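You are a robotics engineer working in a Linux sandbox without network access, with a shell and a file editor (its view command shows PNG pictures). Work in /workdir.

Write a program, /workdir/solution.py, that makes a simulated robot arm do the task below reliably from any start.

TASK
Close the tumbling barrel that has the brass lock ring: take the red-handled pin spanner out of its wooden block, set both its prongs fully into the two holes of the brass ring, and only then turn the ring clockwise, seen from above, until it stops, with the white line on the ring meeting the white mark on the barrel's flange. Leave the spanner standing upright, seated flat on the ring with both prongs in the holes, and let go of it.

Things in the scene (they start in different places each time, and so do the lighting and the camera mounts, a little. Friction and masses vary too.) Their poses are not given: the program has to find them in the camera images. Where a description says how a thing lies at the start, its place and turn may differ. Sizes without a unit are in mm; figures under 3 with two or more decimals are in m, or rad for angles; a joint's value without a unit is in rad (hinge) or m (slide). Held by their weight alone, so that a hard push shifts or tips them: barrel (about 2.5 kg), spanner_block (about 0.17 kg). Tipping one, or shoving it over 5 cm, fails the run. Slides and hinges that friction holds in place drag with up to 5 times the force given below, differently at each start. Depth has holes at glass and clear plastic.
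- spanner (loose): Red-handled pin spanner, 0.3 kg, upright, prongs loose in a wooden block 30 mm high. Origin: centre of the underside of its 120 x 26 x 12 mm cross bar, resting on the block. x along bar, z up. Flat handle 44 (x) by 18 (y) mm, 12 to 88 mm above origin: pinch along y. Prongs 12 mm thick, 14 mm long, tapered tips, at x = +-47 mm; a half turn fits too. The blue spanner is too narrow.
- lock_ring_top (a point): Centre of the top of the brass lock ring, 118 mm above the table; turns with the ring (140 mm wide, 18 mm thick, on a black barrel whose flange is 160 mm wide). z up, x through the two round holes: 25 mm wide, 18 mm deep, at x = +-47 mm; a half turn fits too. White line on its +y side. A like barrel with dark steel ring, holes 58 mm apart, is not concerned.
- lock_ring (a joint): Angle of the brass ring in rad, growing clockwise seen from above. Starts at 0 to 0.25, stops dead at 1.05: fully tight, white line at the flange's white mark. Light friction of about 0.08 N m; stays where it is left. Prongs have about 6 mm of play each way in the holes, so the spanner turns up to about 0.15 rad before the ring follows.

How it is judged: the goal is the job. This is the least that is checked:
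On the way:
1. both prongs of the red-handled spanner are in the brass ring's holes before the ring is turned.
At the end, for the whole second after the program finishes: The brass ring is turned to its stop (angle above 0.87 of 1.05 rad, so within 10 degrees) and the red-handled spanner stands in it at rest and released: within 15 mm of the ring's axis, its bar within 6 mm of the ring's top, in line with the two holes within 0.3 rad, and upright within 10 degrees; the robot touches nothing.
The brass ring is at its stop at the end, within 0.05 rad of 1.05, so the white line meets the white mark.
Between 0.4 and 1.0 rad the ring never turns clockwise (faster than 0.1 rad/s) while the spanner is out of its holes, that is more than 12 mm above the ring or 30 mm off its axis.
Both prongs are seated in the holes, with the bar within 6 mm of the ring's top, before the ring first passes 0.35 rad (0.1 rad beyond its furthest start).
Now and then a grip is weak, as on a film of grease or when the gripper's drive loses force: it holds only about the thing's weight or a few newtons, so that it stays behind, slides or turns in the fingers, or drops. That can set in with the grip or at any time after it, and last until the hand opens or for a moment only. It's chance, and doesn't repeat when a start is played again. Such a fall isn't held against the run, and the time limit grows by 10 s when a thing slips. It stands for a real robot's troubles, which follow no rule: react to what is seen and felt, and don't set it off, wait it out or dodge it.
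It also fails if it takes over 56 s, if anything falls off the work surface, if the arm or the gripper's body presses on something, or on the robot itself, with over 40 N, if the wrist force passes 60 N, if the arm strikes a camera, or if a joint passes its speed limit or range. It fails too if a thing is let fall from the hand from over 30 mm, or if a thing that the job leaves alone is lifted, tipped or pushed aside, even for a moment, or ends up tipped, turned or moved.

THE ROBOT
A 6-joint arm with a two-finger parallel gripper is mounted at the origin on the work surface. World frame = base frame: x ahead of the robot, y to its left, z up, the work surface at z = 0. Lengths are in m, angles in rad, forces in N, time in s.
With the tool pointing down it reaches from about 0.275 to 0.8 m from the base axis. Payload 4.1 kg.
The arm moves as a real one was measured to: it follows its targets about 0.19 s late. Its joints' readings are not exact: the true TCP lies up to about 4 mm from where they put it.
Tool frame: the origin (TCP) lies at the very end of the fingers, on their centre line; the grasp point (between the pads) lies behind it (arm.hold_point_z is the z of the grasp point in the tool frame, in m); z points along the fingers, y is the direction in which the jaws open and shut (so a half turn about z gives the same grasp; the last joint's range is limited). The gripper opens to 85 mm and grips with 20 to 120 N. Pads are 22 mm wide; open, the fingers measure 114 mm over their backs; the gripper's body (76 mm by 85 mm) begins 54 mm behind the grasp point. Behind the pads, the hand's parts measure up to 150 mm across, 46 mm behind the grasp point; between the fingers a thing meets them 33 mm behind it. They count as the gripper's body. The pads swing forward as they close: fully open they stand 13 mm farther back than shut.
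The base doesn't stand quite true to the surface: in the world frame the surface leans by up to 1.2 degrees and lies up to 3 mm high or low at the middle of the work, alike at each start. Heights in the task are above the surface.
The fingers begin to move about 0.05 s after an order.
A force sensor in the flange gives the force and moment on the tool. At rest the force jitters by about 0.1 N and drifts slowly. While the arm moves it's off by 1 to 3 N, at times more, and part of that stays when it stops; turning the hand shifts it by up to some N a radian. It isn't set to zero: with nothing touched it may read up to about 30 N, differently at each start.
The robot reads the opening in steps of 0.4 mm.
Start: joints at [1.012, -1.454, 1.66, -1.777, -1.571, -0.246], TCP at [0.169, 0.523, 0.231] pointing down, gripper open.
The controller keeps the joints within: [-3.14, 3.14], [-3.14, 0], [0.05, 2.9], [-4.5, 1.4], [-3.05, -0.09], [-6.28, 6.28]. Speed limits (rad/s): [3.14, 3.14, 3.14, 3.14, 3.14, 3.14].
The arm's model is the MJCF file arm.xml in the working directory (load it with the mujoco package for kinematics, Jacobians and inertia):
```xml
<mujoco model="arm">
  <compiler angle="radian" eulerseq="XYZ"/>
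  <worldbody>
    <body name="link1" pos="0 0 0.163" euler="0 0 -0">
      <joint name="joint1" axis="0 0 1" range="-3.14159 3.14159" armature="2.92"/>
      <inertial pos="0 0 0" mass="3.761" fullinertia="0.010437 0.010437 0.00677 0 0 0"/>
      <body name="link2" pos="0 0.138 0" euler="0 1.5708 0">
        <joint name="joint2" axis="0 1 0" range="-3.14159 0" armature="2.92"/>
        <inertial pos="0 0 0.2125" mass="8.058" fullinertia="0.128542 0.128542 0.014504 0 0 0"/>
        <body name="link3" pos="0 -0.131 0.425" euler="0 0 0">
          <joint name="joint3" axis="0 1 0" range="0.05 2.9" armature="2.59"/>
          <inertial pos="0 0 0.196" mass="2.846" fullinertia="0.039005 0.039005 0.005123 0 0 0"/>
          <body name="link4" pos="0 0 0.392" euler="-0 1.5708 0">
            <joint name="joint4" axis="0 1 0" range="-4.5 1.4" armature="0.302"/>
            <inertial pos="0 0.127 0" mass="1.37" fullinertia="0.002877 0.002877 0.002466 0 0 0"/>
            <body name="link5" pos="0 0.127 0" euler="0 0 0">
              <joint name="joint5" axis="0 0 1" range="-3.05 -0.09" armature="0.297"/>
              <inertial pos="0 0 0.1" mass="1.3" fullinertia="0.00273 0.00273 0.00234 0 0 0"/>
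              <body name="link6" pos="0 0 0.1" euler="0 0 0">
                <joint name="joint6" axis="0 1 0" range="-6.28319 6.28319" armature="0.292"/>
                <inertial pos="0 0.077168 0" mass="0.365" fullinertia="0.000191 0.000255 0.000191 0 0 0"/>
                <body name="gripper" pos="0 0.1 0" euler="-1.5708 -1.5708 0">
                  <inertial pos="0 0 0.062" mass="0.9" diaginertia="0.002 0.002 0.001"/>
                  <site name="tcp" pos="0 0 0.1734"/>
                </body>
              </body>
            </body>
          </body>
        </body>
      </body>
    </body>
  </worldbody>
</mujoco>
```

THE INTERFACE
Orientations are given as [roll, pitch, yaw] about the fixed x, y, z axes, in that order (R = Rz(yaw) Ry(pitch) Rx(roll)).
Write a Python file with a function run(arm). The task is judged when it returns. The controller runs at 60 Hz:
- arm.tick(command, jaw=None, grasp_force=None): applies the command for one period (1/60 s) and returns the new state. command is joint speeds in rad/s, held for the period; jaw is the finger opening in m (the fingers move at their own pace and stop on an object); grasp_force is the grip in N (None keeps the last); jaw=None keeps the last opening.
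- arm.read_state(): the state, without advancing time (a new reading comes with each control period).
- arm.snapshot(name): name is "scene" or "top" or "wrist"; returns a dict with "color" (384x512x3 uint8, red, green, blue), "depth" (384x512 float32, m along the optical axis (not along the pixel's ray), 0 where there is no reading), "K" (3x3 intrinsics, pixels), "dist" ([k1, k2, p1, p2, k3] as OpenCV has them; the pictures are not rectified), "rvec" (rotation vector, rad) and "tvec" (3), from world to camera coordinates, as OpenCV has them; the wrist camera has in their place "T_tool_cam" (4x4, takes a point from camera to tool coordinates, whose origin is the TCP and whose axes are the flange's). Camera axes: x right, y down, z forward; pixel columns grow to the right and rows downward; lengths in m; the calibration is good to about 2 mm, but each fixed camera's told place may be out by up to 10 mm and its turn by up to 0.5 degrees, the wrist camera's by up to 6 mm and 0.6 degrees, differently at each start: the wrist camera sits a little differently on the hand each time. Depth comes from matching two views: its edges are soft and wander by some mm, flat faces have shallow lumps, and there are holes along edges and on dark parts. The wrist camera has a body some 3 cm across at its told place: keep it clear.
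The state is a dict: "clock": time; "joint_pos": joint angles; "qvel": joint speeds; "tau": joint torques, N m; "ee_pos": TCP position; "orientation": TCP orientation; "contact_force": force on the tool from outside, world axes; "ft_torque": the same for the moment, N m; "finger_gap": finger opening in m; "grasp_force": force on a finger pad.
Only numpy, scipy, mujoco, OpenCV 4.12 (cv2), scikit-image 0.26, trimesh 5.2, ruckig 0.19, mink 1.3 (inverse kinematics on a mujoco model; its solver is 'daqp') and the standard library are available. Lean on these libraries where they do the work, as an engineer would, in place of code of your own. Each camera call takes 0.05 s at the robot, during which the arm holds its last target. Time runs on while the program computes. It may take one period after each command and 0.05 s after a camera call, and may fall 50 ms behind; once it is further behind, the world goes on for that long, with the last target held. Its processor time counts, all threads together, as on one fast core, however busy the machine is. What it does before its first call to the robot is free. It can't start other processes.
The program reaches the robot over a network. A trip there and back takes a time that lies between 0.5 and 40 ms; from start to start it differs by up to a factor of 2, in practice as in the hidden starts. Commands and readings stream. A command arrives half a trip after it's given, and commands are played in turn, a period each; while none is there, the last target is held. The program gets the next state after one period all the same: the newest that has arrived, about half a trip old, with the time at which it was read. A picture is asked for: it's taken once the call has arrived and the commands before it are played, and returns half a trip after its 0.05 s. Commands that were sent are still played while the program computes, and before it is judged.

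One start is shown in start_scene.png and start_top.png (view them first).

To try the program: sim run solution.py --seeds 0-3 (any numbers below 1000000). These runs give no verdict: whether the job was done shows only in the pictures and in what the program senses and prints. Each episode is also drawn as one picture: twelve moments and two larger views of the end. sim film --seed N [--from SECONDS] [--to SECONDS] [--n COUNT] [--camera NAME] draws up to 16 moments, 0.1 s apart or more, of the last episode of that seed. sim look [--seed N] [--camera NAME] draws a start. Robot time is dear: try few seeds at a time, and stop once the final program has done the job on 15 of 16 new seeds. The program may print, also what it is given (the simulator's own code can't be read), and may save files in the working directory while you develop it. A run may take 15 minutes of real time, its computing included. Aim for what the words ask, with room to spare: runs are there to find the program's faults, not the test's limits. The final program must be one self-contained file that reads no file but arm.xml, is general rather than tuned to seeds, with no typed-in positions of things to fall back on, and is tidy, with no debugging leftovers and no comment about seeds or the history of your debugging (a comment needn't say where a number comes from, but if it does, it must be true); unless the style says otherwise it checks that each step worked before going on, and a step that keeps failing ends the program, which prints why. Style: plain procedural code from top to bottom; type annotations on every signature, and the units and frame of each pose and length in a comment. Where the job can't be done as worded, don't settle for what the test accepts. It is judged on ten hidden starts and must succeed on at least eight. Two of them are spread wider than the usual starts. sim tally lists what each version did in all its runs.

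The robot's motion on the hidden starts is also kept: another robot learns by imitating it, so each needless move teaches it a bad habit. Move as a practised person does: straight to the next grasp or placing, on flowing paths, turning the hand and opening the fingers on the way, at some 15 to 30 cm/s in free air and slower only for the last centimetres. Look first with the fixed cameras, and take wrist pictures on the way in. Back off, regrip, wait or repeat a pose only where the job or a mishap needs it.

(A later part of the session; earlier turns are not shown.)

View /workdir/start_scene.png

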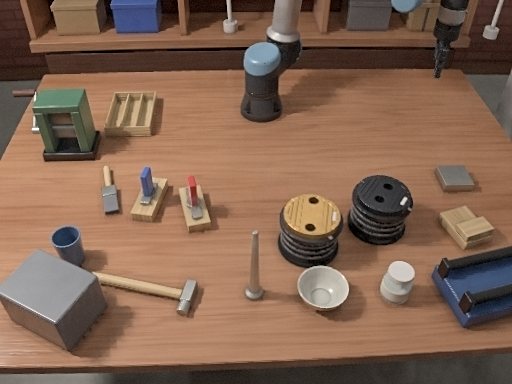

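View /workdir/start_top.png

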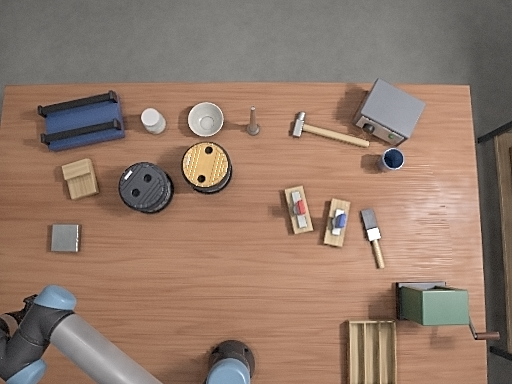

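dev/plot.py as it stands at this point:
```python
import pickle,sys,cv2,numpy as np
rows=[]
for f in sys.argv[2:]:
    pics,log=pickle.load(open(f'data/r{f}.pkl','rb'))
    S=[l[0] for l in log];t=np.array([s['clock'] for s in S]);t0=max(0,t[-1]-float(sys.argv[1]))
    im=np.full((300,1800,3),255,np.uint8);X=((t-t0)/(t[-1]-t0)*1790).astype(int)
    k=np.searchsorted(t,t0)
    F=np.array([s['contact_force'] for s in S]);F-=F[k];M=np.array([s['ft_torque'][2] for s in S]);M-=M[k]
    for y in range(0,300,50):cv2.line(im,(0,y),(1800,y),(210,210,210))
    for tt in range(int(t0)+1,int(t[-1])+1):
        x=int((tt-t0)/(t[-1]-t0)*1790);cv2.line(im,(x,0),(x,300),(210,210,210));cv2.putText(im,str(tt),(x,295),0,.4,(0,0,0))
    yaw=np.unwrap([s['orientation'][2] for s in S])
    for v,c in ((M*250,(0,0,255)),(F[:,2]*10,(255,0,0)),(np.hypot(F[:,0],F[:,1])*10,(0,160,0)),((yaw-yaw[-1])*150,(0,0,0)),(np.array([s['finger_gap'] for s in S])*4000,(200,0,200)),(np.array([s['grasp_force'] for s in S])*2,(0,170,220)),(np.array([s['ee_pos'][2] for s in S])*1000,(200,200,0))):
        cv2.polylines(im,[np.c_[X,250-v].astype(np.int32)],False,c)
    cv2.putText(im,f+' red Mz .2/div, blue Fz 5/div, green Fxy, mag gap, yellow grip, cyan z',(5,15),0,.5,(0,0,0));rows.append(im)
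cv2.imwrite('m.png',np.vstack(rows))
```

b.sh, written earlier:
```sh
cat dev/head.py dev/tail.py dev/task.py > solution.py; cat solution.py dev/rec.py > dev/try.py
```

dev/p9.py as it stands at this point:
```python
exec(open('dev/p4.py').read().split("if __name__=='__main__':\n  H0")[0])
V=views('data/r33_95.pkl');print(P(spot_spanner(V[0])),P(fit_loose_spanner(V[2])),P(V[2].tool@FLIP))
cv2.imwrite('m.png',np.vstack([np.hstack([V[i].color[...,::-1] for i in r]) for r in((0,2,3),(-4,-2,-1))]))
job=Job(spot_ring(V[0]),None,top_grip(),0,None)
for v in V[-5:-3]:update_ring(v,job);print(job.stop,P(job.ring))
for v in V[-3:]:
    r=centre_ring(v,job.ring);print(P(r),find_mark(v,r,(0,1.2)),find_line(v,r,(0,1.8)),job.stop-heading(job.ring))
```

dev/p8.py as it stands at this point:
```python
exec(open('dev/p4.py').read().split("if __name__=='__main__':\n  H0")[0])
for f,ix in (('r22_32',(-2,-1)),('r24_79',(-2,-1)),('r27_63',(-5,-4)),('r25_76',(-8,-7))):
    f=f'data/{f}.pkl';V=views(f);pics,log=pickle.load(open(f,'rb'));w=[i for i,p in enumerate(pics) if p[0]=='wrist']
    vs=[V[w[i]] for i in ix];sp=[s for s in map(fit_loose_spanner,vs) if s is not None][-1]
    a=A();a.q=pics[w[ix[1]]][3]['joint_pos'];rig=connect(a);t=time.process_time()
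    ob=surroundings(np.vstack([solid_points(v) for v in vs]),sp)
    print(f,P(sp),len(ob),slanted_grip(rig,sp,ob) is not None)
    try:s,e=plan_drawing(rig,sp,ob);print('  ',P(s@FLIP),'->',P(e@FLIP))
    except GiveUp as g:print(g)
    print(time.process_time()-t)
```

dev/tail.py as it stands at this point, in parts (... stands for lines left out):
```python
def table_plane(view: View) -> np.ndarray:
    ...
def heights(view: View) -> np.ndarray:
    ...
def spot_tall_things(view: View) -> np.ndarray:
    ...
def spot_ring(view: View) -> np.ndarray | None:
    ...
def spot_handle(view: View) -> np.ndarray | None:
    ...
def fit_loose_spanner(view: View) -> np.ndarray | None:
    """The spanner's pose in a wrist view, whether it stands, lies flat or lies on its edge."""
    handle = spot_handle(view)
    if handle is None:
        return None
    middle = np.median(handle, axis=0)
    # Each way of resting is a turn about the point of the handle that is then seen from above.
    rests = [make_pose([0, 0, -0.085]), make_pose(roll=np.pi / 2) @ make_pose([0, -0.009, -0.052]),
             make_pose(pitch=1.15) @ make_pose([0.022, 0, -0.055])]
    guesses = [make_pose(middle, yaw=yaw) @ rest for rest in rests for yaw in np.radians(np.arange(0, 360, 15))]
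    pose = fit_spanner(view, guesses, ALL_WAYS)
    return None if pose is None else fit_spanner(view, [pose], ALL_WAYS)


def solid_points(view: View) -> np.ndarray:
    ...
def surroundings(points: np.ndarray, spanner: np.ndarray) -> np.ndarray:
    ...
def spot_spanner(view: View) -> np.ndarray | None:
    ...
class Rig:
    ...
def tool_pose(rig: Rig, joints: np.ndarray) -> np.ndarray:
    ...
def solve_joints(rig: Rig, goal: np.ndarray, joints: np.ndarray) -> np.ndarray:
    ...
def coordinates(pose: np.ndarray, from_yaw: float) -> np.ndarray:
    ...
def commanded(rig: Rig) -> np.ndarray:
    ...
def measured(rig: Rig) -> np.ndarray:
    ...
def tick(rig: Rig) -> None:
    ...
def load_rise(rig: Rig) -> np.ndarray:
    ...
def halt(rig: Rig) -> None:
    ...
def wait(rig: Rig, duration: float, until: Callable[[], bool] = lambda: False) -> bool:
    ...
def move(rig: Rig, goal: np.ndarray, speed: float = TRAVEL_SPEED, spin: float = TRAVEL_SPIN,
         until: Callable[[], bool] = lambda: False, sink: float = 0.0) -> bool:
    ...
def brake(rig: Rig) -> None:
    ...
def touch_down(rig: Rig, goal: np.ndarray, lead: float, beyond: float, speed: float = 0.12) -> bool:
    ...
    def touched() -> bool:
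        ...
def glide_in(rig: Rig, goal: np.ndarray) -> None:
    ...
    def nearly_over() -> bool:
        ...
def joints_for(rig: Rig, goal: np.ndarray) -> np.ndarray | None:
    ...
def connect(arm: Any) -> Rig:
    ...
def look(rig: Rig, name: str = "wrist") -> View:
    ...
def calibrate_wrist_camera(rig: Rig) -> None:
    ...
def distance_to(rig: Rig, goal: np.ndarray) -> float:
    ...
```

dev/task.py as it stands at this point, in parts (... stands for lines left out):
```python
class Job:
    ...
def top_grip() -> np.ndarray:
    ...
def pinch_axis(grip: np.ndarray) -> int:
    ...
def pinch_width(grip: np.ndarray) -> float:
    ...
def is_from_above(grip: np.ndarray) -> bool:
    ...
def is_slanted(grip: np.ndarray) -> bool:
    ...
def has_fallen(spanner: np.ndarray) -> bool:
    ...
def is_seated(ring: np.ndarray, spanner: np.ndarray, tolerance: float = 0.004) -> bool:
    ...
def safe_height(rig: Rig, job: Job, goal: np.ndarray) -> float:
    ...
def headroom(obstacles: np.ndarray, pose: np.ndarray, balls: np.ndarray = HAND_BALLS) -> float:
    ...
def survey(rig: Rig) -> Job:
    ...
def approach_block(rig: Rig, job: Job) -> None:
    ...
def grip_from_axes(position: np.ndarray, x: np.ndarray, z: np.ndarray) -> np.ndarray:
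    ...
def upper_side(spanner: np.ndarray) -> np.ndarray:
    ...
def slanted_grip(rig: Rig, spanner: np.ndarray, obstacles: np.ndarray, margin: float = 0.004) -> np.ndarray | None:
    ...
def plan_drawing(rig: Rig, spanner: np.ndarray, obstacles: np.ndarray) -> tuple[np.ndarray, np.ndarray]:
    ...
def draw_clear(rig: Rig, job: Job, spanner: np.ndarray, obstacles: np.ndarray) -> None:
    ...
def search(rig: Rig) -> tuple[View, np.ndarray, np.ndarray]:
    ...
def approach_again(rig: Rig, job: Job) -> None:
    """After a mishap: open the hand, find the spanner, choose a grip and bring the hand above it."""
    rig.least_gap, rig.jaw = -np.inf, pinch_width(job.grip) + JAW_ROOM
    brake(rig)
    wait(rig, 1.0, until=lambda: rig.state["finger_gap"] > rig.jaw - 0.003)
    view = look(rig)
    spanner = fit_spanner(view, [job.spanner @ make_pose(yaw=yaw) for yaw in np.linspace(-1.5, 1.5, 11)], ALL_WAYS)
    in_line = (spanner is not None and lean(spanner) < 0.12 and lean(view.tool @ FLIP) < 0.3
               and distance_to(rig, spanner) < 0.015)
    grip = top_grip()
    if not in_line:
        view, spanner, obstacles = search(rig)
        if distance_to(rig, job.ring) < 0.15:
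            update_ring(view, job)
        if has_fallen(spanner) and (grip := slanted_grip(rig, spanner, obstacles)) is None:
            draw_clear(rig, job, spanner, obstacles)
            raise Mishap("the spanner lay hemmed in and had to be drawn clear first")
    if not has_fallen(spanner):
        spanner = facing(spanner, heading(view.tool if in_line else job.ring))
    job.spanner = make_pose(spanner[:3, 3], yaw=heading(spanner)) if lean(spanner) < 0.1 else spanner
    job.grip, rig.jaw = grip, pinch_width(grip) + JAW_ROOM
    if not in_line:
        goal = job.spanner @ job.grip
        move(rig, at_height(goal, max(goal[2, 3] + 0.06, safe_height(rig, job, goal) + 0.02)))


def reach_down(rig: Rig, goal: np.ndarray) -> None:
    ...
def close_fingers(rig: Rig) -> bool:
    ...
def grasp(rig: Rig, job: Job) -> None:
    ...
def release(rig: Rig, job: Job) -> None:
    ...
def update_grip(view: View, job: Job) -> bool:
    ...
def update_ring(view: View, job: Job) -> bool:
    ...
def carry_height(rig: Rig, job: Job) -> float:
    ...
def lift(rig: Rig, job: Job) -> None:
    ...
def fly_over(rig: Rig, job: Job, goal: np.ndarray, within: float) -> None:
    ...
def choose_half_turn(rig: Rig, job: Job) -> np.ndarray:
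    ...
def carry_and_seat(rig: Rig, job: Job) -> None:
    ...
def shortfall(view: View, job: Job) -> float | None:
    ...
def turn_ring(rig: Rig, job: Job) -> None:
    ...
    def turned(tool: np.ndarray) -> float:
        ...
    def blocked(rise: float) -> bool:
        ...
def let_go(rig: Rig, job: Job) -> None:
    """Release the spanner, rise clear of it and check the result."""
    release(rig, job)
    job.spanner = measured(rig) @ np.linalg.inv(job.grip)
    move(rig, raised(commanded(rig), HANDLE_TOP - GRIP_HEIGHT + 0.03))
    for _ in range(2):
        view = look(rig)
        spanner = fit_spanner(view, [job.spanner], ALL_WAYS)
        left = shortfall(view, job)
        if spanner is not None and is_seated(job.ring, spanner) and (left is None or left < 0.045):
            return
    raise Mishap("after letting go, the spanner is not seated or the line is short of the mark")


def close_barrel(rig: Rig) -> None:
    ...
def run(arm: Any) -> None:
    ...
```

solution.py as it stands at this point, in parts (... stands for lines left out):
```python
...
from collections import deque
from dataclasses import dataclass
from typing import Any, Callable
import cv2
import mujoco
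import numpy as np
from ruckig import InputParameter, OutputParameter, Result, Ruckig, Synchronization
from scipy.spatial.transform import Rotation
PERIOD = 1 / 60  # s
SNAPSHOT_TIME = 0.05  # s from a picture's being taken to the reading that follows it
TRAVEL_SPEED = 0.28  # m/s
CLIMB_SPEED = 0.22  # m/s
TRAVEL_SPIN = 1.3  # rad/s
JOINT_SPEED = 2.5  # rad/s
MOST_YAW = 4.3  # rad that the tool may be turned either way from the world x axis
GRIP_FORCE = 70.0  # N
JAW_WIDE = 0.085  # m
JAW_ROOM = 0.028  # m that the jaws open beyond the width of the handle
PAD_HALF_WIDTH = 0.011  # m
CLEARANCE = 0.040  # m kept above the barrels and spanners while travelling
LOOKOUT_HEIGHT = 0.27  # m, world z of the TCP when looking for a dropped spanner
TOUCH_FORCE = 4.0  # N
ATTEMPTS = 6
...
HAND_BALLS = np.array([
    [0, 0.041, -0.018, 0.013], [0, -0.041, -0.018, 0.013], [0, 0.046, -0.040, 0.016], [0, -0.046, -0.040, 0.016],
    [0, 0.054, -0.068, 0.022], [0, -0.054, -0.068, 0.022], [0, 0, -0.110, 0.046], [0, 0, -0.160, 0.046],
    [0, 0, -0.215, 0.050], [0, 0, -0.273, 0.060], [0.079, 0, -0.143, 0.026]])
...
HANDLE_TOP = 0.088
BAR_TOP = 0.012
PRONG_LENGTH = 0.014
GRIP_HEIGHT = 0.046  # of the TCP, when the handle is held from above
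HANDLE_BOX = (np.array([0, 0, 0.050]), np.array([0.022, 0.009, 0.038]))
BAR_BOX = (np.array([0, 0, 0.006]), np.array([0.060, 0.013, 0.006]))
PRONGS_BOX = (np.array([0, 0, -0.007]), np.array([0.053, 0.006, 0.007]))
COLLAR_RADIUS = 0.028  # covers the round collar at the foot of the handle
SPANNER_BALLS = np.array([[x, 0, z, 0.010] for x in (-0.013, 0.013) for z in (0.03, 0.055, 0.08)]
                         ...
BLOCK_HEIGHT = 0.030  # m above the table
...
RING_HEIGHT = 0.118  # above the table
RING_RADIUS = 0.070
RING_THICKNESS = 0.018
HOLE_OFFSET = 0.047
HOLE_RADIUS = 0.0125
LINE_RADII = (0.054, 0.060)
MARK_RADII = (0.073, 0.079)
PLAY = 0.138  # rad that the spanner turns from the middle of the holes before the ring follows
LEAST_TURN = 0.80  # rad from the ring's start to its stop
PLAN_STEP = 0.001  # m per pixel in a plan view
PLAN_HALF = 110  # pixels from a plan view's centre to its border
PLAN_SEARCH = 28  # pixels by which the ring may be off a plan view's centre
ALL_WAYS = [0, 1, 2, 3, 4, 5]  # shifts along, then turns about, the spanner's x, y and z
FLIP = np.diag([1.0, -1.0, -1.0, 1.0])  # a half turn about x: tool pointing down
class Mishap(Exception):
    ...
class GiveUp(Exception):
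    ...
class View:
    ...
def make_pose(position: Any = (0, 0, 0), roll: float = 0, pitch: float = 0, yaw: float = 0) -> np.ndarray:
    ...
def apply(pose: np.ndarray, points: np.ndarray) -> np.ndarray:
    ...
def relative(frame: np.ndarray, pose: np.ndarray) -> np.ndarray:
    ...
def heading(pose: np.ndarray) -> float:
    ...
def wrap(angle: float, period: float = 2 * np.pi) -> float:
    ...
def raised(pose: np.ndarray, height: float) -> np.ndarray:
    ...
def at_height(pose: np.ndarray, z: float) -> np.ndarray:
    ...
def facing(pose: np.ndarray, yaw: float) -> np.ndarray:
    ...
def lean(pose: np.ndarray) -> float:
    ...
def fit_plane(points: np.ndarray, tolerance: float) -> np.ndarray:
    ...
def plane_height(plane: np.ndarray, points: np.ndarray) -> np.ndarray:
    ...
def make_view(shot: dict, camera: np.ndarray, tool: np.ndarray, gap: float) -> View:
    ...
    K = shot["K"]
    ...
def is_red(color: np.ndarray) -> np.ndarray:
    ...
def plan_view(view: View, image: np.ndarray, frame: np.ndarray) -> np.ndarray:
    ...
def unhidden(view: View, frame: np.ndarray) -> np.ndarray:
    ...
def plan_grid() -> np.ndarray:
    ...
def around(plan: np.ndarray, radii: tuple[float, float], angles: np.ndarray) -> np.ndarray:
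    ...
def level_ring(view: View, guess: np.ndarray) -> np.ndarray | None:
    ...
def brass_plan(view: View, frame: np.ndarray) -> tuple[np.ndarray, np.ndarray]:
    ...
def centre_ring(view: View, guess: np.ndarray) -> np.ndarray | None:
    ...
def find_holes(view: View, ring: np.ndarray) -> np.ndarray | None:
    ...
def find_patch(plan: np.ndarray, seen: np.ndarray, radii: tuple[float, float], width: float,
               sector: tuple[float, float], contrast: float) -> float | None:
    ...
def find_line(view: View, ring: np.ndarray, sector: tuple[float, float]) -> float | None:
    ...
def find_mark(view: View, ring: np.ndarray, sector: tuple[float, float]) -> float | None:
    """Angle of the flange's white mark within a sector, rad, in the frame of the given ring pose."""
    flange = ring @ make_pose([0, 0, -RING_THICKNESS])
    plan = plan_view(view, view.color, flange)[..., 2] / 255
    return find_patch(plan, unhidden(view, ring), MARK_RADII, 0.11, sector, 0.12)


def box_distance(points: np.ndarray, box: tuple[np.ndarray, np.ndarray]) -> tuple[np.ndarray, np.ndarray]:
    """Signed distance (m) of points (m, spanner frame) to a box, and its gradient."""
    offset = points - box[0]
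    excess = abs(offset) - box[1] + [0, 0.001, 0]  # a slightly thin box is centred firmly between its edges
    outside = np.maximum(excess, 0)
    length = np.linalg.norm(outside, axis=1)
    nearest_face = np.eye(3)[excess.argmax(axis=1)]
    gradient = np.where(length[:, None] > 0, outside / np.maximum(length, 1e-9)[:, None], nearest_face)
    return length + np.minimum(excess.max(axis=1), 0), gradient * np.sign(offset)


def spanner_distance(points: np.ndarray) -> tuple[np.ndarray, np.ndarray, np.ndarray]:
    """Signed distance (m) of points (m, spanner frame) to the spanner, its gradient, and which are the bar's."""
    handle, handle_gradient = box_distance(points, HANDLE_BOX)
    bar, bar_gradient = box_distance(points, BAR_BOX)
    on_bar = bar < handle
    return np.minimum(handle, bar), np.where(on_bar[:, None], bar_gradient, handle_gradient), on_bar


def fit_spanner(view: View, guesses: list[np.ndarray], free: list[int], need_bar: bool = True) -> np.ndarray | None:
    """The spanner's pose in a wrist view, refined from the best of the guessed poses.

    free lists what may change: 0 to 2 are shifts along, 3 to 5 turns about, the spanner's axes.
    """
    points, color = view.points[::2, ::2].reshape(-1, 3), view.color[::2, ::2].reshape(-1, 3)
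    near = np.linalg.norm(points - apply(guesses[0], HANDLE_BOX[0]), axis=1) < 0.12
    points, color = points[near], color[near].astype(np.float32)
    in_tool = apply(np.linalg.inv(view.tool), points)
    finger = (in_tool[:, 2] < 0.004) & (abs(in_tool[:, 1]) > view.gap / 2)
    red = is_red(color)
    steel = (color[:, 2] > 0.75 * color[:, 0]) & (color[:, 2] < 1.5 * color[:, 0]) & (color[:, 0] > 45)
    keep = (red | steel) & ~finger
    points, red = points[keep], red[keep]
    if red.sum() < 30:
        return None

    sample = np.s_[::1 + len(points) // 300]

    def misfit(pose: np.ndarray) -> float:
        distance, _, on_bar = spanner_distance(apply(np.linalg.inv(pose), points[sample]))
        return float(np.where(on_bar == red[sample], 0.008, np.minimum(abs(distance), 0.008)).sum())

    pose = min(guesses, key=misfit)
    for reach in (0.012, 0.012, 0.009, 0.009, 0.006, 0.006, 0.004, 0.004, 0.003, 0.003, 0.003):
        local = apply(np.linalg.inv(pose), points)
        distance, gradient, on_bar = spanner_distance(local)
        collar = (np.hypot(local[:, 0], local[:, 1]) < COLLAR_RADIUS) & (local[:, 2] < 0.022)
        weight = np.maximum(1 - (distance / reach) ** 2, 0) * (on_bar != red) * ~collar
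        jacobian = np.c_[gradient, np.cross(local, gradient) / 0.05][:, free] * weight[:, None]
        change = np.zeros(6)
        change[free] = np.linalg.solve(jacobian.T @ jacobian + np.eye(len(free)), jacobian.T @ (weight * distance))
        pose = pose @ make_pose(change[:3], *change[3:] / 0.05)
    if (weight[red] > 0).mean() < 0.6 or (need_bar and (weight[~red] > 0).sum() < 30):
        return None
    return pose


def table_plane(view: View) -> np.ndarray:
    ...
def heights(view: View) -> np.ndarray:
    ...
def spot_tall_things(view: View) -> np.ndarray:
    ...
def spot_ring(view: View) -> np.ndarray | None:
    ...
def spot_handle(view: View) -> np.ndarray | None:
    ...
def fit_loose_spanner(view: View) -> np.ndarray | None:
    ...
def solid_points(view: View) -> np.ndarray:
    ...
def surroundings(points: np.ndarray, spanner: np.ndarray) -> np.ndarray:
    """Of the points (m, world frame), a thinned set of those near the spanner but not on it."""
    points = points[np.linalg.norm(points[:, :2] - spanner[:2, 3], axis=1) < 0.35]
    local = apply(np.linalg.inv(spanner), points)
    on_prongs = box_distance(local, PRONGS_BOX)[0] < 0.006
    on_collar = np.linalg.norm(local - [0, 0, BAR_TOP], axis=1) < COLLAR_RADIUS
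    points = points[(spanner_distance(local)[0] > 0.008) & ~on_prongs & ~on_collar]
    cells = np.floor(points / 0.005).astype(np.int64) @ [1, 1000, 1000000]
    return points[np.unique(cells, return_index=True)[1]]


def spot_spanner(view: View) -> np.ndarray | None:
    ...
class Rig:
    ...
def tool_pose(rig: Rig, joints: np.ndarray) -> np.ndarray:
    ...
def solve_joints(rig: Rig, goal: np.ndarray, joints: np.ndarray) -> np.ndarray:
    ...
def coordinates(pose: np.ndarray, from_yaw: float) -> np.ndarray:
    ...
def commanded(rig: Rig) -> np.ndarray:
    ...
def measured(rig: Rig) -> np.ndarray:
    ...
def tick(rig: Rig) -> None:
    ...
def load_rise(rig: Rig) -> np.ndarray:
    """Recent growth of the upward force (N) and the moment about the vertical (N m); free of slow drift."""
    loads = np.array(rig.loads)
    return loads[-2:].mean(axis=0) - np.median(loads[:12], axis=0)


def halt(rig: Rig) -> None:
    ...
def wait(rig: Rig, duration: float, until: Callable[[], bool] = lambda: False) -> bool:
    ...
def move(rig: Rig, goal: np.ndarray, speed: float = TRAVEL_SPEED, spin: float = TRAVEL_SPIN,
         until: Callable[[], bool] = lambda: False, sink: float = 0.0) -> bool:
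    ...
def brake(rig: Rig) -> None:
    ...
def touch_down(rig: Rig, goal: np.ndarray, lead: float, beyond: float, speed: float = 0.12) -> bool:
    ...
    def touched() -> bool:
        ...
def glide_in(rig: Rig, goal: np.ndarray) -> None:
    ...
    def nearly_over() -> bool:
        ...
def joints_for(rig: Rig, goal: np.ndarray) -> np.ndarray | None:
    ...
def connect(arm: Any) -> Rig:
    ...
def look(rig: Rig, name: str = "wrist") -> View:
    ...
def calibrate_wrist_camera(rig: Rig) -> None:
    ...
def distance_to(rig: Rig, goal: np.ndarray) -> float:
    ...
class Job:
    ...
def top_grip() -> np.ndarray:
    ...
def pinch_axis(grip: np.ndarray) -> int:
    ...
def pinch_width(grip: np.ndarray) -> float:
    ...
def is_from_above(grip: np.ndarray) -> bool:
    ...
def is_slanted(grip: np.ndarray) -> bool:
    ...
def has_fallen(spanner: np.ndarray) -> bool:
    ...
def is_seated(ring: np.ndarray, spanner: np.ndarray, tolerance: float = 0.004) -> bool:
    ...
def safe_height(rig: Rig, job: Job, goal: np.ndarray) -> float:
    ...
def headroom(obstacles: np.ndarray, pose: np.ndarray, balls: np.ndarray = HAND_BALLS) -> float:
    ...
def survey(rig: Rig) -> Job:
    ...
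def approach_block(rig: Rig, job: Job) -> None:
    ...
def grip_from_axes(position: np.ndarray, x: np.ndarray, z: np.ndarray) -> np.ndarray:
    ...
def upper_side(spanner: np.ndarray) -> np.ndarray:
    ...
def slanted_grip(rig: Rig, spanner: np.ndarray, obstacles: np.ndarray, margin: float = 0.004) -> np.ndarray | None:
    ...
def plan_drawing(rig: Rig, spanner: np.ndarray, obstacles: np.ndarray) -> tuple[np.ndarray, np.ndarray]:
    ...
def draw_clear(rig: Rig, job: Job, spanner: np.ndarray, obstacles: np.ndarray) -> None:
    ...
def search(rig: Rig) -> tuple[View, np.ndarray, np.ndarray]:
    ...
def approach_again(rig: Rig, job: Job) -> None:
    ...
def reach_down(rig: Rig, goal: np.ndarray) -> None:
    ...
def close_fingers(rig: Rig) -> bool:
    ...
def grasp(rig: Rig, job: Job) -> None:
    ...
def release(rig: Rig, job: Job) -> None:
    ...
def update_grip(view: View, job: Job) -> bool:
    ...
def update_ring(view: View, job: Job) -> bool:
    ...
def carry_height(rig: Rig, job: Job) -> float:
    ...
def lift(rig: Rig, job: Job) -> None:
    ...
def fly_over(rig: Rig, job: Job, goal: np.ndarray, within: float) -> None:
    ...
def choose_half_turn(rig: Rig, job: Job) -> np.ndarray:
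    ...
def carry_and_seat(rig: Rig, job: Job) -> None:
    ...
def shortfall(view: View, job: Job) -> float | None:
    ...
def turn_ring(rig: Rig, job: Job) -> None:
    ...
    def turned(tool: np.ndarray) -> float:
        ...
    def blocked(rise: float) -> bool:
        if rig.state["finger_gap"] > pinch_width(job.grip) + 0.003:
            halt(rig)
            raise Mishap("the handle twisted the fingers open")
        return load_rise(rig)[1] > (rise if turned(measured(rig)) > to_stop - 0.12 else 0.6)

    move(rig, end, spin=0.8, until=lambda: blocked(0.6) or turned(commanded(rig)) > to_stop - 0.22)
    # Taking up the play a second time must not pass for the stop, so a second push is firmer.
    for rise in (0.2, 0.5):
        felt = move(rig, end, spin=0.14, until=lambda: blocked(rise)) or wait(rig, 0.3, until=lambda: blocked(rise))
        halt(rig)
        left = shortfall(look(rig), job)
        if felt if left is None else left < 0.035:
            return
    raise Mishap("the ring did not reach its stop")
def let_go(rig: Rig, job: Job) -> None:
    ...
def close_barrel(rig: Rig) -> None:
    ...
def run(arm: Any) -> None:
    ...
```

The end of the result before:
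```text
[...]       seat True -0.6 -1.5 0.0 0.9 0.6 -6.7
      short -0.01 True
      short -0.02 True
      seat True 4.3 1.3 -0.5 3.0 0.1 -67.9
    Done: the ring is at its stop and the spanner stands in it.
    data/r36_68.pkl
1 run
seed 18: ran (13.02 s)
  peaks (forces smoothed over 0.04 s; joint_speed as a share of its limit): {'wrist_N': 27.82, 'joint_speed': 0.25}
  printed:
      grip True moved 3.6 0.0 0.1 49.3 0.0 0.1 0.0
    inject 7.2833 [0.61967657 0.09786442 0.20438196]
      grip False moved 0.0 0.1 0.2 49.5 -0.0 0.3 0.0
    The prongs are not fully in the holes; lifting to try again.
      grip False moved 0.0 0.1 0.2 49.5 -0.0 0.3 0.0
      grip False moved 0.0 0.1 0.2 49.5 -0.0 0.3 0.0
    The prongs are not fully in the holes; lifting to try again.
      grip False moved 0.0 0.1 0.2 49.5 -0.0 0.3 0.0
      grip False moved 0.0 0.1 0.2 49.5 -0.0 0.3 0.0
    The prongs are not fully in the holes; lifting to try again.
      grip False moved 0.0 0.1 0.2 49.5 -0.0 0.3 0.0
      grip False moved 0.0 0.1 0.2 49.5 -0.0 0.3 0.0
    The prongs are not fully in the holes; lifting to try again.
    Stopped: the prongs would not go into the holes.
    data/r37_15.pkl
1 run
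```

```bash
cd /workdir; python dev/plot.py 6 35_18 37_15; cp m.png m2.png; cat > dev/p9.py <<'E'
exec(open('dev/p4.py').read().split("if __name__=='__main__':\n  H0")[0])
V=views('data/r34_15.pkl');s=spot_spanner(V[0]);print(P(s))
shifts = np.linspace(-0.024, 0.024, 5)
for v in V[2:5]:
    print(P(fit_spanner(v,[s@make_pose([x,y,0]) for x in shifts for y in shifts],[0,1,2,5])),P(fit_spanner(v,[raised(s,.01)@make_pose([x,y,0]) for x in shifts for y in shifts],[0,1,2,5])),P(fit_loose_spanner(v)))
W=views('data/r37_15.pkl')
for v in W[5:9]:
    l=fit_loose_spanner(v);print(P(l),l is not None and P(relative(l,v.tool)@FLIP),v.gap)
X=views('data/r36_68.pkl')
cv2.imwrite('m.png',np.vstack([np.hstack([v.color[...,::-1] for v in r]) for r in([V[2],W[4],W[5]],[W[6],W[7],X[-1]])]))
E
python dev/p9.py
```

View /workdir/m.png

View /workdir/m2.png

```text
 616.4 -331.2   30.0    0.0    0.0    6.0
None  626.1 -338.5   41.6    0.0    0.0    3.0  628.4 -340.3   41.6   -1.5   -0.1    5.1
None  620.3 -338.3   41.6    0.0    0.0    2.6  626.9 -338.1   41.6   -0.1   -0.0    2.4
None  627.4 -338.7   41.5    0.0    0.0    3.3  627.7 -340.6   41.5    2.0    0.3 -174.3
None False 0.01725
 621.6   96.7  123.3   -0.6   -0.6   -1.6   -0.3   -0.4   69.0   -0.1   -0.0    1.5 0.016125
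 621.0   96.9  137.4   -0.6   -0.4   -1.7   -0.4   -0.6   69.0   -0.1    0.0    1.6 0.016125
 620.9   95.8  123.4   -0.5   -0.4   -1.6   -0.4   -0.3   69.0   -0.2   -0.1    1.5 0.016125
```

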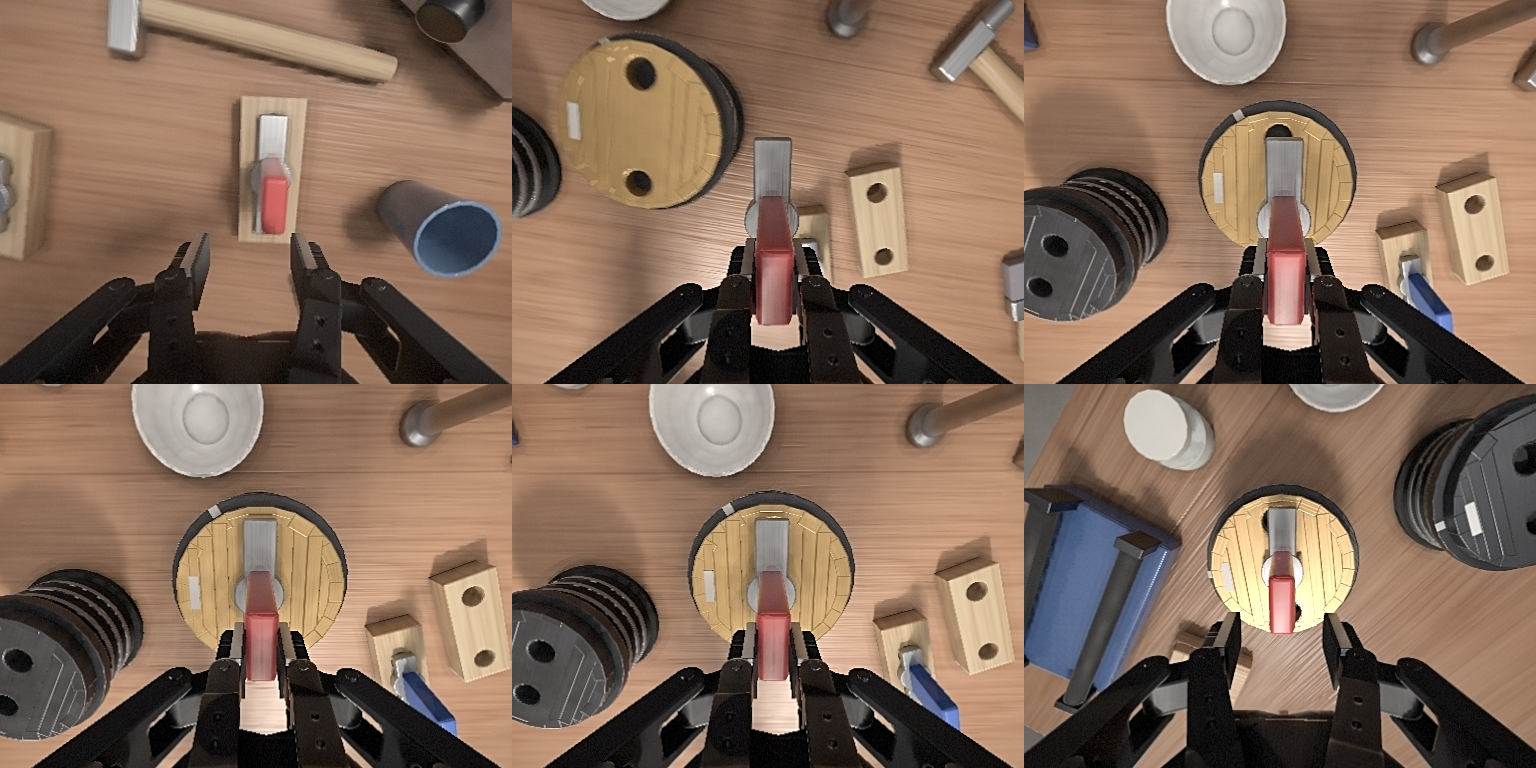

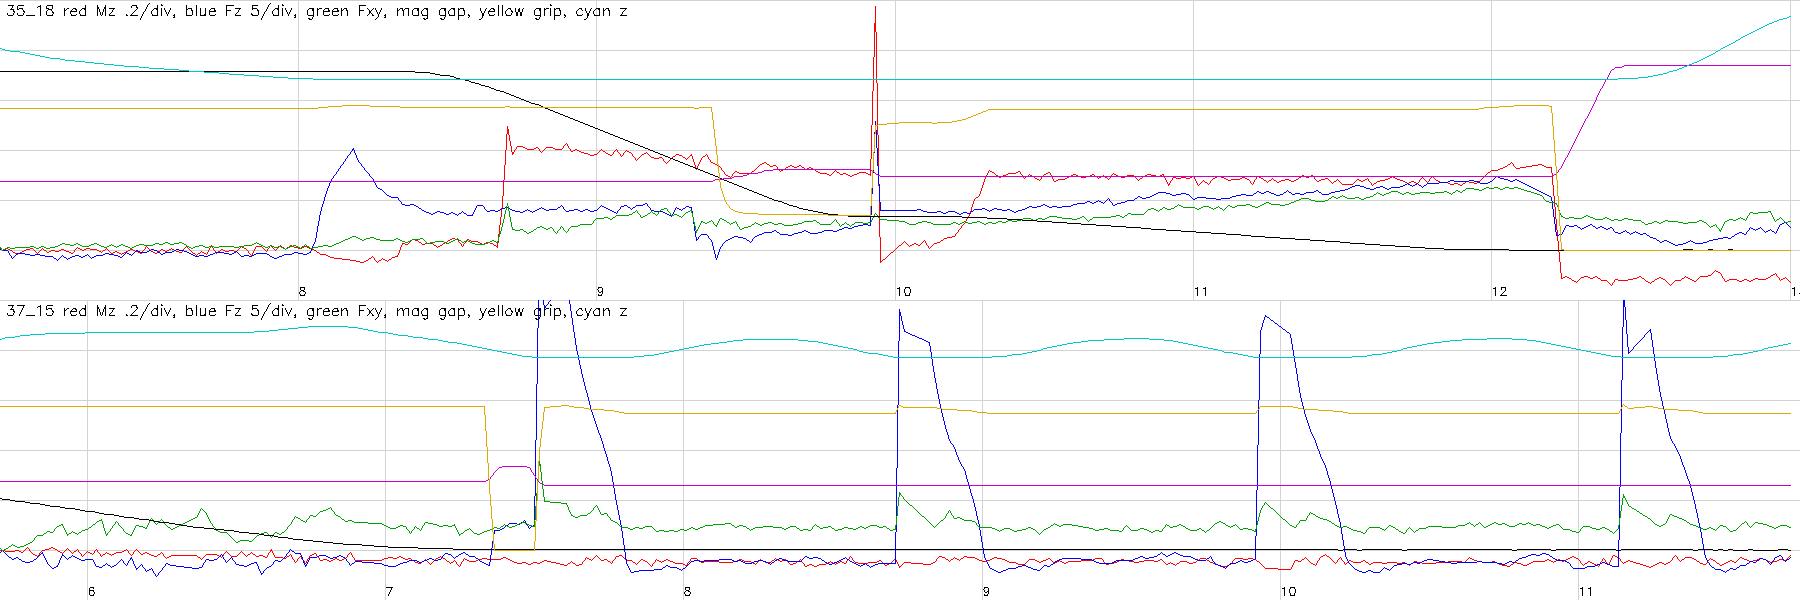

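```bash
cd /workdir; cp solution.py dev/old.py; python - <<'E'
def sub(f,a,b):
    s=open(f).read(); assert a in s,a; open(f,'w').write(s.replace(a,b))
def cut(f,a,b,new):
    s=open(f).read(); i=s.index(a); j=s.index(b,i); open(f,'w').write(s[:i]+new+s[j:])
H,T,K='dev/head.py','dev/tail.py','dev/task.py'
cut(H,'def box_distance','def fit_spanner','''def box_distance(points: np.ndarray, box: tuple[np.ndarray, np.ndarray],
                 eye: np.ndarray) -> tuple[np.ndarray, np.ndarray]:
    """Signed distance (m) of points to a box, and its gradient; points and eye in m, spanner frame.

    A point inside the box belongs to the face through which the eye would see it.
    """
    offset = points - box[0]
    half = box[1] - [0, 0.001, 0]  # a slightly thin box is centred firmly between its edges
    outside = offset - np.clip(offset, -half, half)
    length = np.linalg.norm(outside, axis=1)
    sight = eye - points
    sunk = half - np.sign(sight) * offset
    face = np.eye(3)[(sunk / (abs(sight) + 1e-9)).argmin(axis=1)]
    gradient = np.where(length[:, None] > 0, outside / np.maximum(length, 1e-9)[:, None], face * np.sign(sight))
    return np.where(length > 0, length, -(face * sunk).sum(axis=1)), gradient


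def spanner_distance(points: np.ndarray, red: np.ndarray, eye: np.ndarray) -> tuple[np.ndarray, np.ndarray]:
    """Signed distance (m) of the red points to the handle and of the others to the bar, and its gradient."""
    distance, gradient = np.empty(len(points)), np.empty((len(points), 3))
    distance[red], gradient[red] = box_distance(points[red], HANDLE_BOX, eye)
    distance[~red], gradient[~red] = box_distance(points[~red], BAR_BOX, eye)
    return distance, gradient


''')
cut(H,'    def misfit(','        jacobian','''    def misfit(guess: np.ndarray) -> float:
        inverse = np.linalg.inv(guess)
        distance, _ = spanner_distance(apply(inverse, points[sample]), red[sample], apply(inverse, eye))
        return float(np.minimum(abs(distance), 0.012).sum())

    pose = min(guesses, key=misfit)
    for reach in (0.016, 0.016, 0.012, 0.009, 0.006, 0.006, 0.004, 0.004, 0.003, 0.003, 0.003):  # m
        inverse = np.linalg.inv(pose)
        local = apply(inverse, points)
        distance, gradient = spanner_distance(local, red, apply(inverse, eye))
        collar = (np.hypot(local[:, 0], local[:, 1]) < COLLAR_RADIUS) & (local[:, 2] < 0.022)
        weight = np.maximum(1 - (distance / reach) ** 2, 0) * ~collar
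''')
sub(H,'    sample = np.s_[::1 + len(points) // 300]\n','    sample, eye = np.s_[::1 + len(points) // 300], view.camera[:3, 3]\n')
cut(T,'    on_prongs =','    cells =','''    on_spanner = np.linalg.norm(local - [0, 0, BAR_TOP], axis=1) < COLLAR_RADIUS
    for centre, half in (HANDLE_BOX, BAR_BOX, PRONGS_BOX):
        on_spanner |= np.all(abs(local - centre) < half + 0.007, axis=1)
    points = points[~on_spanner]
''')
sub(T,'loads[-2:].mean(axis=0)','loads[-2:].min(axis=0)')
sub(K,'''    shifts = np.linspace(-0.024, 0.024, 5)
    guesses = [job.spanner @ make_pose([x, y, 0]) for x in shifts for y in shifts]
''','''    shifts = np.linspace(-0.024, 0.024, 5)  # m: the fixed cameras' estimate may be this far out
    guesses = [job.spanner @ make_pose([x, y, z]) for x in shifts[::2] for y in shifts for z in (-0.008, 0.008)]
''')
sub(K,'''        if felt if left is None else left < 0.035:
            return
''','''        at_mark = felt if left is None else left < (0.03 if felt else 0.005)
        if at_mark:
            return
''')
E
sh dev/b.sh; cat > dev/p10.py <<'E'
exec(open('dev/p4.py').read().split("if __name__=='__main__':\n  H0")[0])
import importlib.util;sp=importlib.util.spec_from_file_location('old','dev/old.py');old=importlib.util.module_from_spec(sp);sys.modules['old']=old;sp.loader.exec_module(old)
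rng=np.random.default_rng(0);E={'old':[],'new':[]};G={'old':[],'new':[]};TT=[];FIN=[]
shifts = np.linspace(-0.024, 0.024, 5)
for f in sorted(glob.glob('data/r*_*')):
    V=views(f);v=V[2];ref=fit_loose_spanner(v)
    if ref is None:print(f,'no ref');continue
    ref=facing(ref,0);ref=fit_spanner(v,[make_pose(ref[:3,3],yaw=heading(ref))],[0,1,2,5])
    for k in range(12):
        g=ref@make_pose(rng.uniform(-1,1,3)*[.028,.028,.014],yaw=rng.uniform(-.25,.25))
        gs=[g@make_pose([x,y,z]) for x in shifts[::2] for y in shifts for z in(-.008,.008)]
        for n,fn in(('old',old.fit_spanner),('new',fit_spanner)):
            t=time.process_time();r=fn(v,gs,[0,1,2,5]);TT.append(time.process_time()-t);E[n].append(np.inf if r is None else np.linalg.norm(r[:3,3]-ref[:3,3]))
    if f[5:8] in('r33','r34','r36'):continue
    v=V[3];j=Job(None,None,top_grip(),0,None);update_grip(v,j);g0=j.grip
    o=Job(None,None,top_grip(),0,None);old.update_grip(v,o);print(f,P(g0@FLIP),'| old',P(o.grip@FLIP))
    for k in range(12):
        g=make_pose([0,0,.06])@make_pose([rng.uniform(-.003,.003),0,-rng.uniform(-.002,.038)],pitch=rng.uniform(-.3,.3)*(k%2))@make_pose([0,0,-.06])@g0
        for n,fn in(('old',old.update_grip),('new',update_grip)):
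            j.grip=g;t=time.process_time();ok=fn(v,j);TT.append(time.process_time()-t);G[n].append(np.linalg.norm(np.linalg.inv(j.grip)[:3,3]-np.linalg.inv(g0)[:3,3]) if ok else np.inf)
for D in(E,G):
    for n,e in D.items():e=np.array(e);print(n,len(e),'none',np.isinf(e).sum(),'>2mm',((e>.002)&np.isfinite(e)).sum(),'max',e[np.isfinite(e)].max())
print(np.percentile(TT,[50,99]))
for f,i in(('r36_68',-1),('r17_9',-1),('r19_12',-1),('r22_32',-1),('r24_79',-1),('r27_63',-5),('r27_63',-4),('r25_76',-7),('r26_77',-7)):
    v=views(f'data/{f}.pkl')[i];print(f,P(fit_loose_spanner(v)),'| old',P(old.fit_loose_spanner(v)))
for f in('r25_76','r26_77'):
    for v in views(f'data/{f}.pkl')[-6:-3]:
        j=Job(None,None,make_pose([0,-.003,.055],0,np.radians(-60),-np.pi/2)@FLIP,0,None);print(update_grip(v,j),P(j.grip@FLIP))
E
OPENBLAS_NUM_THREADS=1 python dev/p10.py
```

```text
data/r12_38.pkl    1.1    0.4   47.5   -0.0    0.8    0.0 | old    1.1    0.3   47.4    0.0    0.8   -0.0
data/r13_94.pkl    0.0   -0.0   47.4   -0.0    1.0    0.0 | old    0.0   -0.2   47.3   -0.0    1.0   -0.0
data/r14_79.pkl    2.3   -0.1   45.3    0.0    0.2    0.0 | old    2.3   -0.3   45.2    0.0    0.1   -0.0
data/r15_23.pkl    0.6    0.4   47.3    0.0    0.3   -0.0 | old    0.6    0.2   47.2   -0.0    0.3   -0.0
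data/r16_14.pkl    5.0    0.2   46.9   -0.0    1.1   -0.0 | old    5.2   -0.1   46.8   -0.0    1.1   -0.0
data/r17_9.pkl   -0.4    0.1   47.6    0.0    0.7    0.0 | old   -0.4    0.0   47.5    0.0    0.7    0.0
data/r18_15.pkl    0.9    0.1   46.5   -0.0    0.5   -0.0 | old    0.8   -0.0   46.4   -0.0    0.5   -0.0
data/r19_12.pkl   -0.5    0.0   47.3    0.0    0.7   -0.0 | old   -0.4    0.1   47.2   -0.0    0.7   -0.0
data/r20_64.pkl   -0.2    0.5   46.4    0.0    0.1    0.0 | old   -0.1    0.6   46.3    0.0   -0.0    0.0
data/r21_67.pkl    0.7    0.3   49.1   -0.0    1.9   -0.0 | old    0.8    0.5   49.0   -0.0    1.8   -0.0
data/r22_32.pkl   -1.1    0.1   47.2   -0.0    0.8    0.0 | old   -1.0    0.2   47.0    0.0    0.8   -0.0
data/r23_31.pkl    0.6    0.2   47.7    0.0    0.6   -0.0 | old    0.6    0.3   47.6    0.0    0.6   -0.0
data/r24_79.pkl    0.7    0.1   46.6    0.0    0.4    0.0 | old    0.7    0.0   46.5    0.0    0.5   -0.0
data/r25_76.pkl    0.6    0.2   47.7    0.0    0.6   -0.0 | old    0.6    0.3   47.6    0.0    0.6   -0.0
data/r26_77.pkl   -0.5    0.1   47.4    0.0    0.7    0.0 | old   -0.4    0.2   47.3    0.0    0.6    0.0
data/r27_63.pkl    0.1   -0.2   47.5   -0.0    1.0   -0.0 | old    0.0   -0.4   47.4   -0.0    1.0    0.0
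data/r28_61.pkl    0.6    0.2   47.7    0.0    0.6   -0.0 | old    0.6    0.3   47.6    0.0    0.6   -0.0
data/r29_62.pkl   -0.5    0.1   47.4    0.0    0.7    0.0 | old   -0.4    0.2   47.3    0.0    0.6    0.0
data/r30_68.pkl    0.1   -0.2   47.5    0.0    1.0    0.0 | old    0.0   -0.4   47.4    0.0    1.0   -0.0
data/r31_66.pkl    0.9    0.3   46.6    0.0    0.4    0.0 | old    0.9    0.2   46.5    0.0    0.5   -0.0
data/r32_65.pkl   -1.1    0.1   47.2    0.0    0.8    0.0 | old   -1.0    0.2   47.1    0.0    0.8    0.0
data/r35_18.pkl    0.6    0.2   45.6   -0.0    0.3    0.0 | old    0.5    0.1   45.5   -0.0    0.3   -0.0
data/r37_15.pkl    0.1    0.2   45.8    0.0    0.0    0.0 | old    0.1    0.0   45.7    0.0    0.0    0.0
old 312 none 79 >2mm 19 max 0.012049201512403894
new 312 none 0 >2mm 5 max 0.006869162619110377
old 276 none 21 >2mm 57 max 0.01706859086957254
new 276 none 0 >2mm 0 max 5.6444441186046145e-06
[0.01248709 0.02556171]
r36_68  636.2  282.3  120.4   -5.6   -1.2  -30.6 | old  637.0  284.4  120.5    5.5    0.9  148.7
r17_9  605.7    4.4  118.3   -4.2    1.2  114.4 | old  605.6    4.4  118.4   -4.3    1.1  112.9
r19_12  467.1  236.2  121.8   -1.2    0.8  131.1 | old  467.1  236.5  121.9   -1.2    0.7  131.1
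r22_32 None | old  562.6 -142.6   21.0   66.6   -6.1 -156.5
r24_79  500.7   61.0   22.4   91.1   -5.7  168.0 | old  503.6   60.0   22.2   91.1   -6.2  168.8
r27_63 None | old  509.2 -201.0   19.8   66.1    5.7  163.3
r27_63 None | old None
r25_76  715.7    6.5   24.9   97.1   -4.1  -59.6 | old  715.2    8.7   24.8   97.0   -4.4  -58.1
r26_77  766.6 -120.8   33.1   98.4   -1.6  -78.3 | old  766.9 -121.5   33.2   98.4   -1.4  -78.7
True   -0.0   -4.8   53.3   -0.0  -60.5  -90.0
True    0.0   -4.9   53.5   -0.0  -60.7  -90.0
True   -0.0   -4.9   53.6    0.0  -60.8  -90.0
True    0.0   -1.7   46.4    0.0  -55.1  -90.0
True    0.0   -2.0   46.6   -0.0  -56.1  -90.0
True   -0.0   -2.1   46.6    0.0  -56.5  -90.0
```

```bash
cd /workdir; python - <<'E'
def sub(f,a,b):
    s=open(f).read(); assert a in s,a; open(f,'w').write(s.replace(a,b))
def cut(f,a,b,new):
    s=open(f).read(); i=s.index(a); j=s.index(b,i); open(f,'w').write(s[:i]+new+s[j:])
H,T,K='dev/head.py','dev/tail.py','dev/task.py'
cut(T,'    rests =','    pose = fit_spanner','''    rests = [make_pose([0, 0, -0.085]), make_pose(pitch=1.15) @ make_pose([0.022, 0, -0.055])]
    rests += [make_pose(roll=np.pi / 2 - rise) @ make_pose([0, -0.009, -0.052]) for rise in (-0.1, 0.35, 0.8)]
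    guesses = [make_pose(middle, yaw=yaw) @ rest for rest in rests for yaw in np.radians(np.arange(0, 360, 15))]
''')
sub(T,'whether it stands, lies flat or lies on its edge','whether it stands, lies on its edge, lies flat or leans on something')
sub(H,'FLIP = np','NO_ROLL = [0, 1, 2, 4, 5]  # a spanner on its bar cannot rest rolled over\nFLIP = np')
sub(K,'np.linspace(-1.5, 1.5, 11)], ALL_WAYS)','np.linspace(-1.5, 1.5, 11)], NO_ROLL)')
sub(K,'fit_spanner(view, [job.spanner], ALL_WAYS)','fit_spanner(view, [job.spanner], NO_ROLL)')
sub(K,'if lean(spanner) < 0.1 else','if lean(spanner) < 0.12 else')
E
sh dev/b.sh; python - <<'E'
s=open('/workdir/dev/p10.py').read()
a=s.index('for f in sorted');b=s.index("for f,i in((")
s=s[:a]+s[b:]+'''
for f in sorted(glob.glob('data/r*_*')):
    V=views(f);o=''
    for v in V[2:]:
        if v.tool[2,3]>.26 and lean(v.tool@FLIP)<.05 and v.gap>.045 and v.camera[2,3]<.5 and v.K[0,0]<300:
            t=time.process_time();o+='\\n  '+str(P(fit_loose_spanner(v)))+' %.2f'%(time.process_time()-t)
    v=V[-1];g=at_height(v.tool@FLIP,v.tool[2,3]-.118);r=fit_spanner(v,[g],NO_ROLL)
    print(f,r is not None and P(relative(g,r)),o)
'''
open('/workdir/dev/p11.py','w').write(s)
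E
OPENBLAS_NUM_THREADS=1 python dev/p11.py
```

```text
r36_68  636.2  282.3  120.4   -5.6   -1.2  -30.6 | old  637.0  284.4  120.5    5.5    0.9  148.7
r17_9  605.7    4.4  118.3   -4.2    1.2  114.4 | old  605.6    4.4  118.4   -4.3    1.1  112.9
r19_12  467.1  236.2  121.8   -1.2    0.8  131.1 | old  467.1  236.5  121.9   -1.2    0.7  131.1
r22_32  562.9 -142.4   21.0   66.6   -6.3 -156.6 | old  562.6 -142.6   21.0   66.6   -6.1 -156.5
r24_79  500.7   61.0   22.4   91.1   -5.7  168.0 | old  503.6   60.0   22.2   91.1   -6.2  168.8
r27_63  509.0 -200.8   19.7   66.0    5.4  163.2 | old  509.2 -201.0   19.8   66.1    5.7  163.3
r27_63  506.3 -202.3   20.1   66.5    5.8  162.0 | old None
r25_76  715.7    6.5   24.9   97.1   -4.1  -59.6 | old  715.2    8.7   24.8   97.0   -4.4  -58.1
r26_77  766.6 -120.8   33.1   98.4   -1.6  -78.3 | old  766.9 -121.5   33.2   98.4   -1.4  -78.7
True   -0.0   -4.8   53.3   -0.0  -60.5  -90.0
True    0.0   -4.9   53.5   -0.0  -60.7  -90.0
True   -0.0   -4.9   53.6    0.0  -60.8  -90.0
True    0.0   -1.7   46.4    0.0  -55.1  -90.0
True    0.0   -2.0   46.6   -0.0  -56.1  -90.0
True   -0.0   -2.1   46.6    0.0  -56.5  -90.0
data/r12_38.pkl   -0.5   -1.6    7.1   -0.0   -0.6   -0.4 
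data/r13_94.pkl    0.8    0.7    7.0   -0.1   -1.1    1.4 
data/r14_79.pkl   -1.7    0.3    8.9   -0.0    0.2    1.1 
data/r15_23.pkl    0.2   -0.3    7.4    0.0   -0.4   -0.6 
data/r16_14.pkl   -4.6   -2.4    7.6    0.1   -1.6    0.8 
data/r17_9.pkl    1.3    2.9    7.1    0.1   -0.9   -5.1 
data/r18_15.pkl   -0.8   -0.8    7.8   -0.0    0.0    0.7 
data/r19_12.pkl    0.7   -1.1    7.5    0.0   -0.9    0.7 
data/r20_64.pkl    0.2   -2.5    7.6    0.0    1.1    1.3 
data/r21_67.pkl   -1.2   -0.9    6.8    0.2   -2.5   -1.7 
data/r22_32.pkl False 
   564.0 -141.8   20.7   66.9   -6.4 -156.9 0.03
   562.9 -142.4   21.0   66.6   -6.3 -156.6 0.04
data/r23_31.pkl False 
   715.5    6.4   25.6   97.0   -4.9  -56.9 0.03
   714.7    6.0   24.4   96.8   -5.0  -57.9 0.03
data/r24_79.pkl False 
   501.7   63.4   22.7   91.5   -6.2  169.5 0.03
   500.7   61.0   22.4   91.1   -5.7  168.0 0.03
data/r25_76.pkl False 
   715.6    6.5   25.5   96.7   -5.0  -56.7 0.04
   715.7    6.5   24.9   97.1   -4.1  -59.6 0.04
data/r26_77.pkl False 
  None 0.02
   763.2 -120.7   32.5   98.3   -1.0  -78.3 0.03
   766.6 -120.8   33.1   98.4   -1.6  -78.3 0.03
data/r27_63.pkl False 
   509.0 -200.8   19.7   66.0    5.4  163.2 0.04
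   506.3 -202.3   20.1   66.5    5.8  162.0 0.03
   508.3 -204.0   20.8   66.6    6.1  162.6 0.03
   507.2 -202.2   20.1   66.2    5.1  162.8 0.05
   507.9 -203.9   21.0   66.8    5.9  162.4 0.05
data/r28_61.pkl    2.0    0.4    8.2    0.0   -0.6    1.2 
   715.6    6.5   25.5   96.7   -5.0  -56.7 0.04
   715.7    6.5   24.9   97.1   -4.1  -59.6 0.03
   569.7  297.9  116.0    0.3   -0.4  -11.7 0.03
data/r29_62.pkl   -1.5   -0.0    8.6   -0.0    0.6    1.7 
  None 0.02
   763.2 -120.7   32.5   98.3   -1.0  -78.3 0.06
   766.6 -120.8   33.1   98.4   -1.6  -78.3 0.04
   464.6  239.7  122.3   -1.0   -0.3   13.7 0.03
data/r30_68.pkl    1.3   -0.9    7.8    0.0    0.6    2.4 
   513.3 -201.3   19.2   65.1    0.5  162.5 0.03
   510.1 -202.9   20.3   66.1    0.4  162.1 0.03
   511.8 -204.3   20.2   66.1    1.0  161.3 0.03
   510.7 -203.3   20.2   66.1    0.3  162.8 0.03
   556.6  264.1  114.3   -0.1   -0.6   -8.4 0.03
data/r31_66.pkl    1.0   -2.3    8.3    0.0    0.9    2.6 
   504.2   32.1   24.3   98.6   -0.1  172.9 0.03
   506.2   29.9   24.0   98.3    1.0  171.9 0.03
   576.1   38.3   23.3   98.8    1.5  167.8 0.03
   574.0   34.8   24.5   98.7    1.0  166.3 0.03
   427.2  190.2  118.3    0.1   -0.7   11.2 0.03
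data/r32_65.pkl    0.6   -1.6    7.2    0.0    0.3    2.1 
   606.3 -107.4   24.0   98.5    0.4 -175.7 0.03
   608.4 -109.7   24.7   98.8    0.4 -175.8 0.03
   678.8 -108.3   23.5   98.9    0.6 -175.4 0.04
   678.2 -108.6   24.7   98.8    0.6 -176.5 0.03
   614.4  345.0  113.4   -0.7   -0.6   -0.4 0.03
data/r33_95.pkl   -0.9   -1.1    8.1   -0.0   -0.3    2.3 
data/r34_15.pkl   -0.6    0.3    8.2    0.0   -0.2    0.9 
data/r35_18.pkl   -0.2   -1.5    6.4    0.0    0.6    7.2 
data/r36_68.pkl    0.9    3.4    8.1    0.0   -0.4   -4.9 
data/r37_15.pkl False
```

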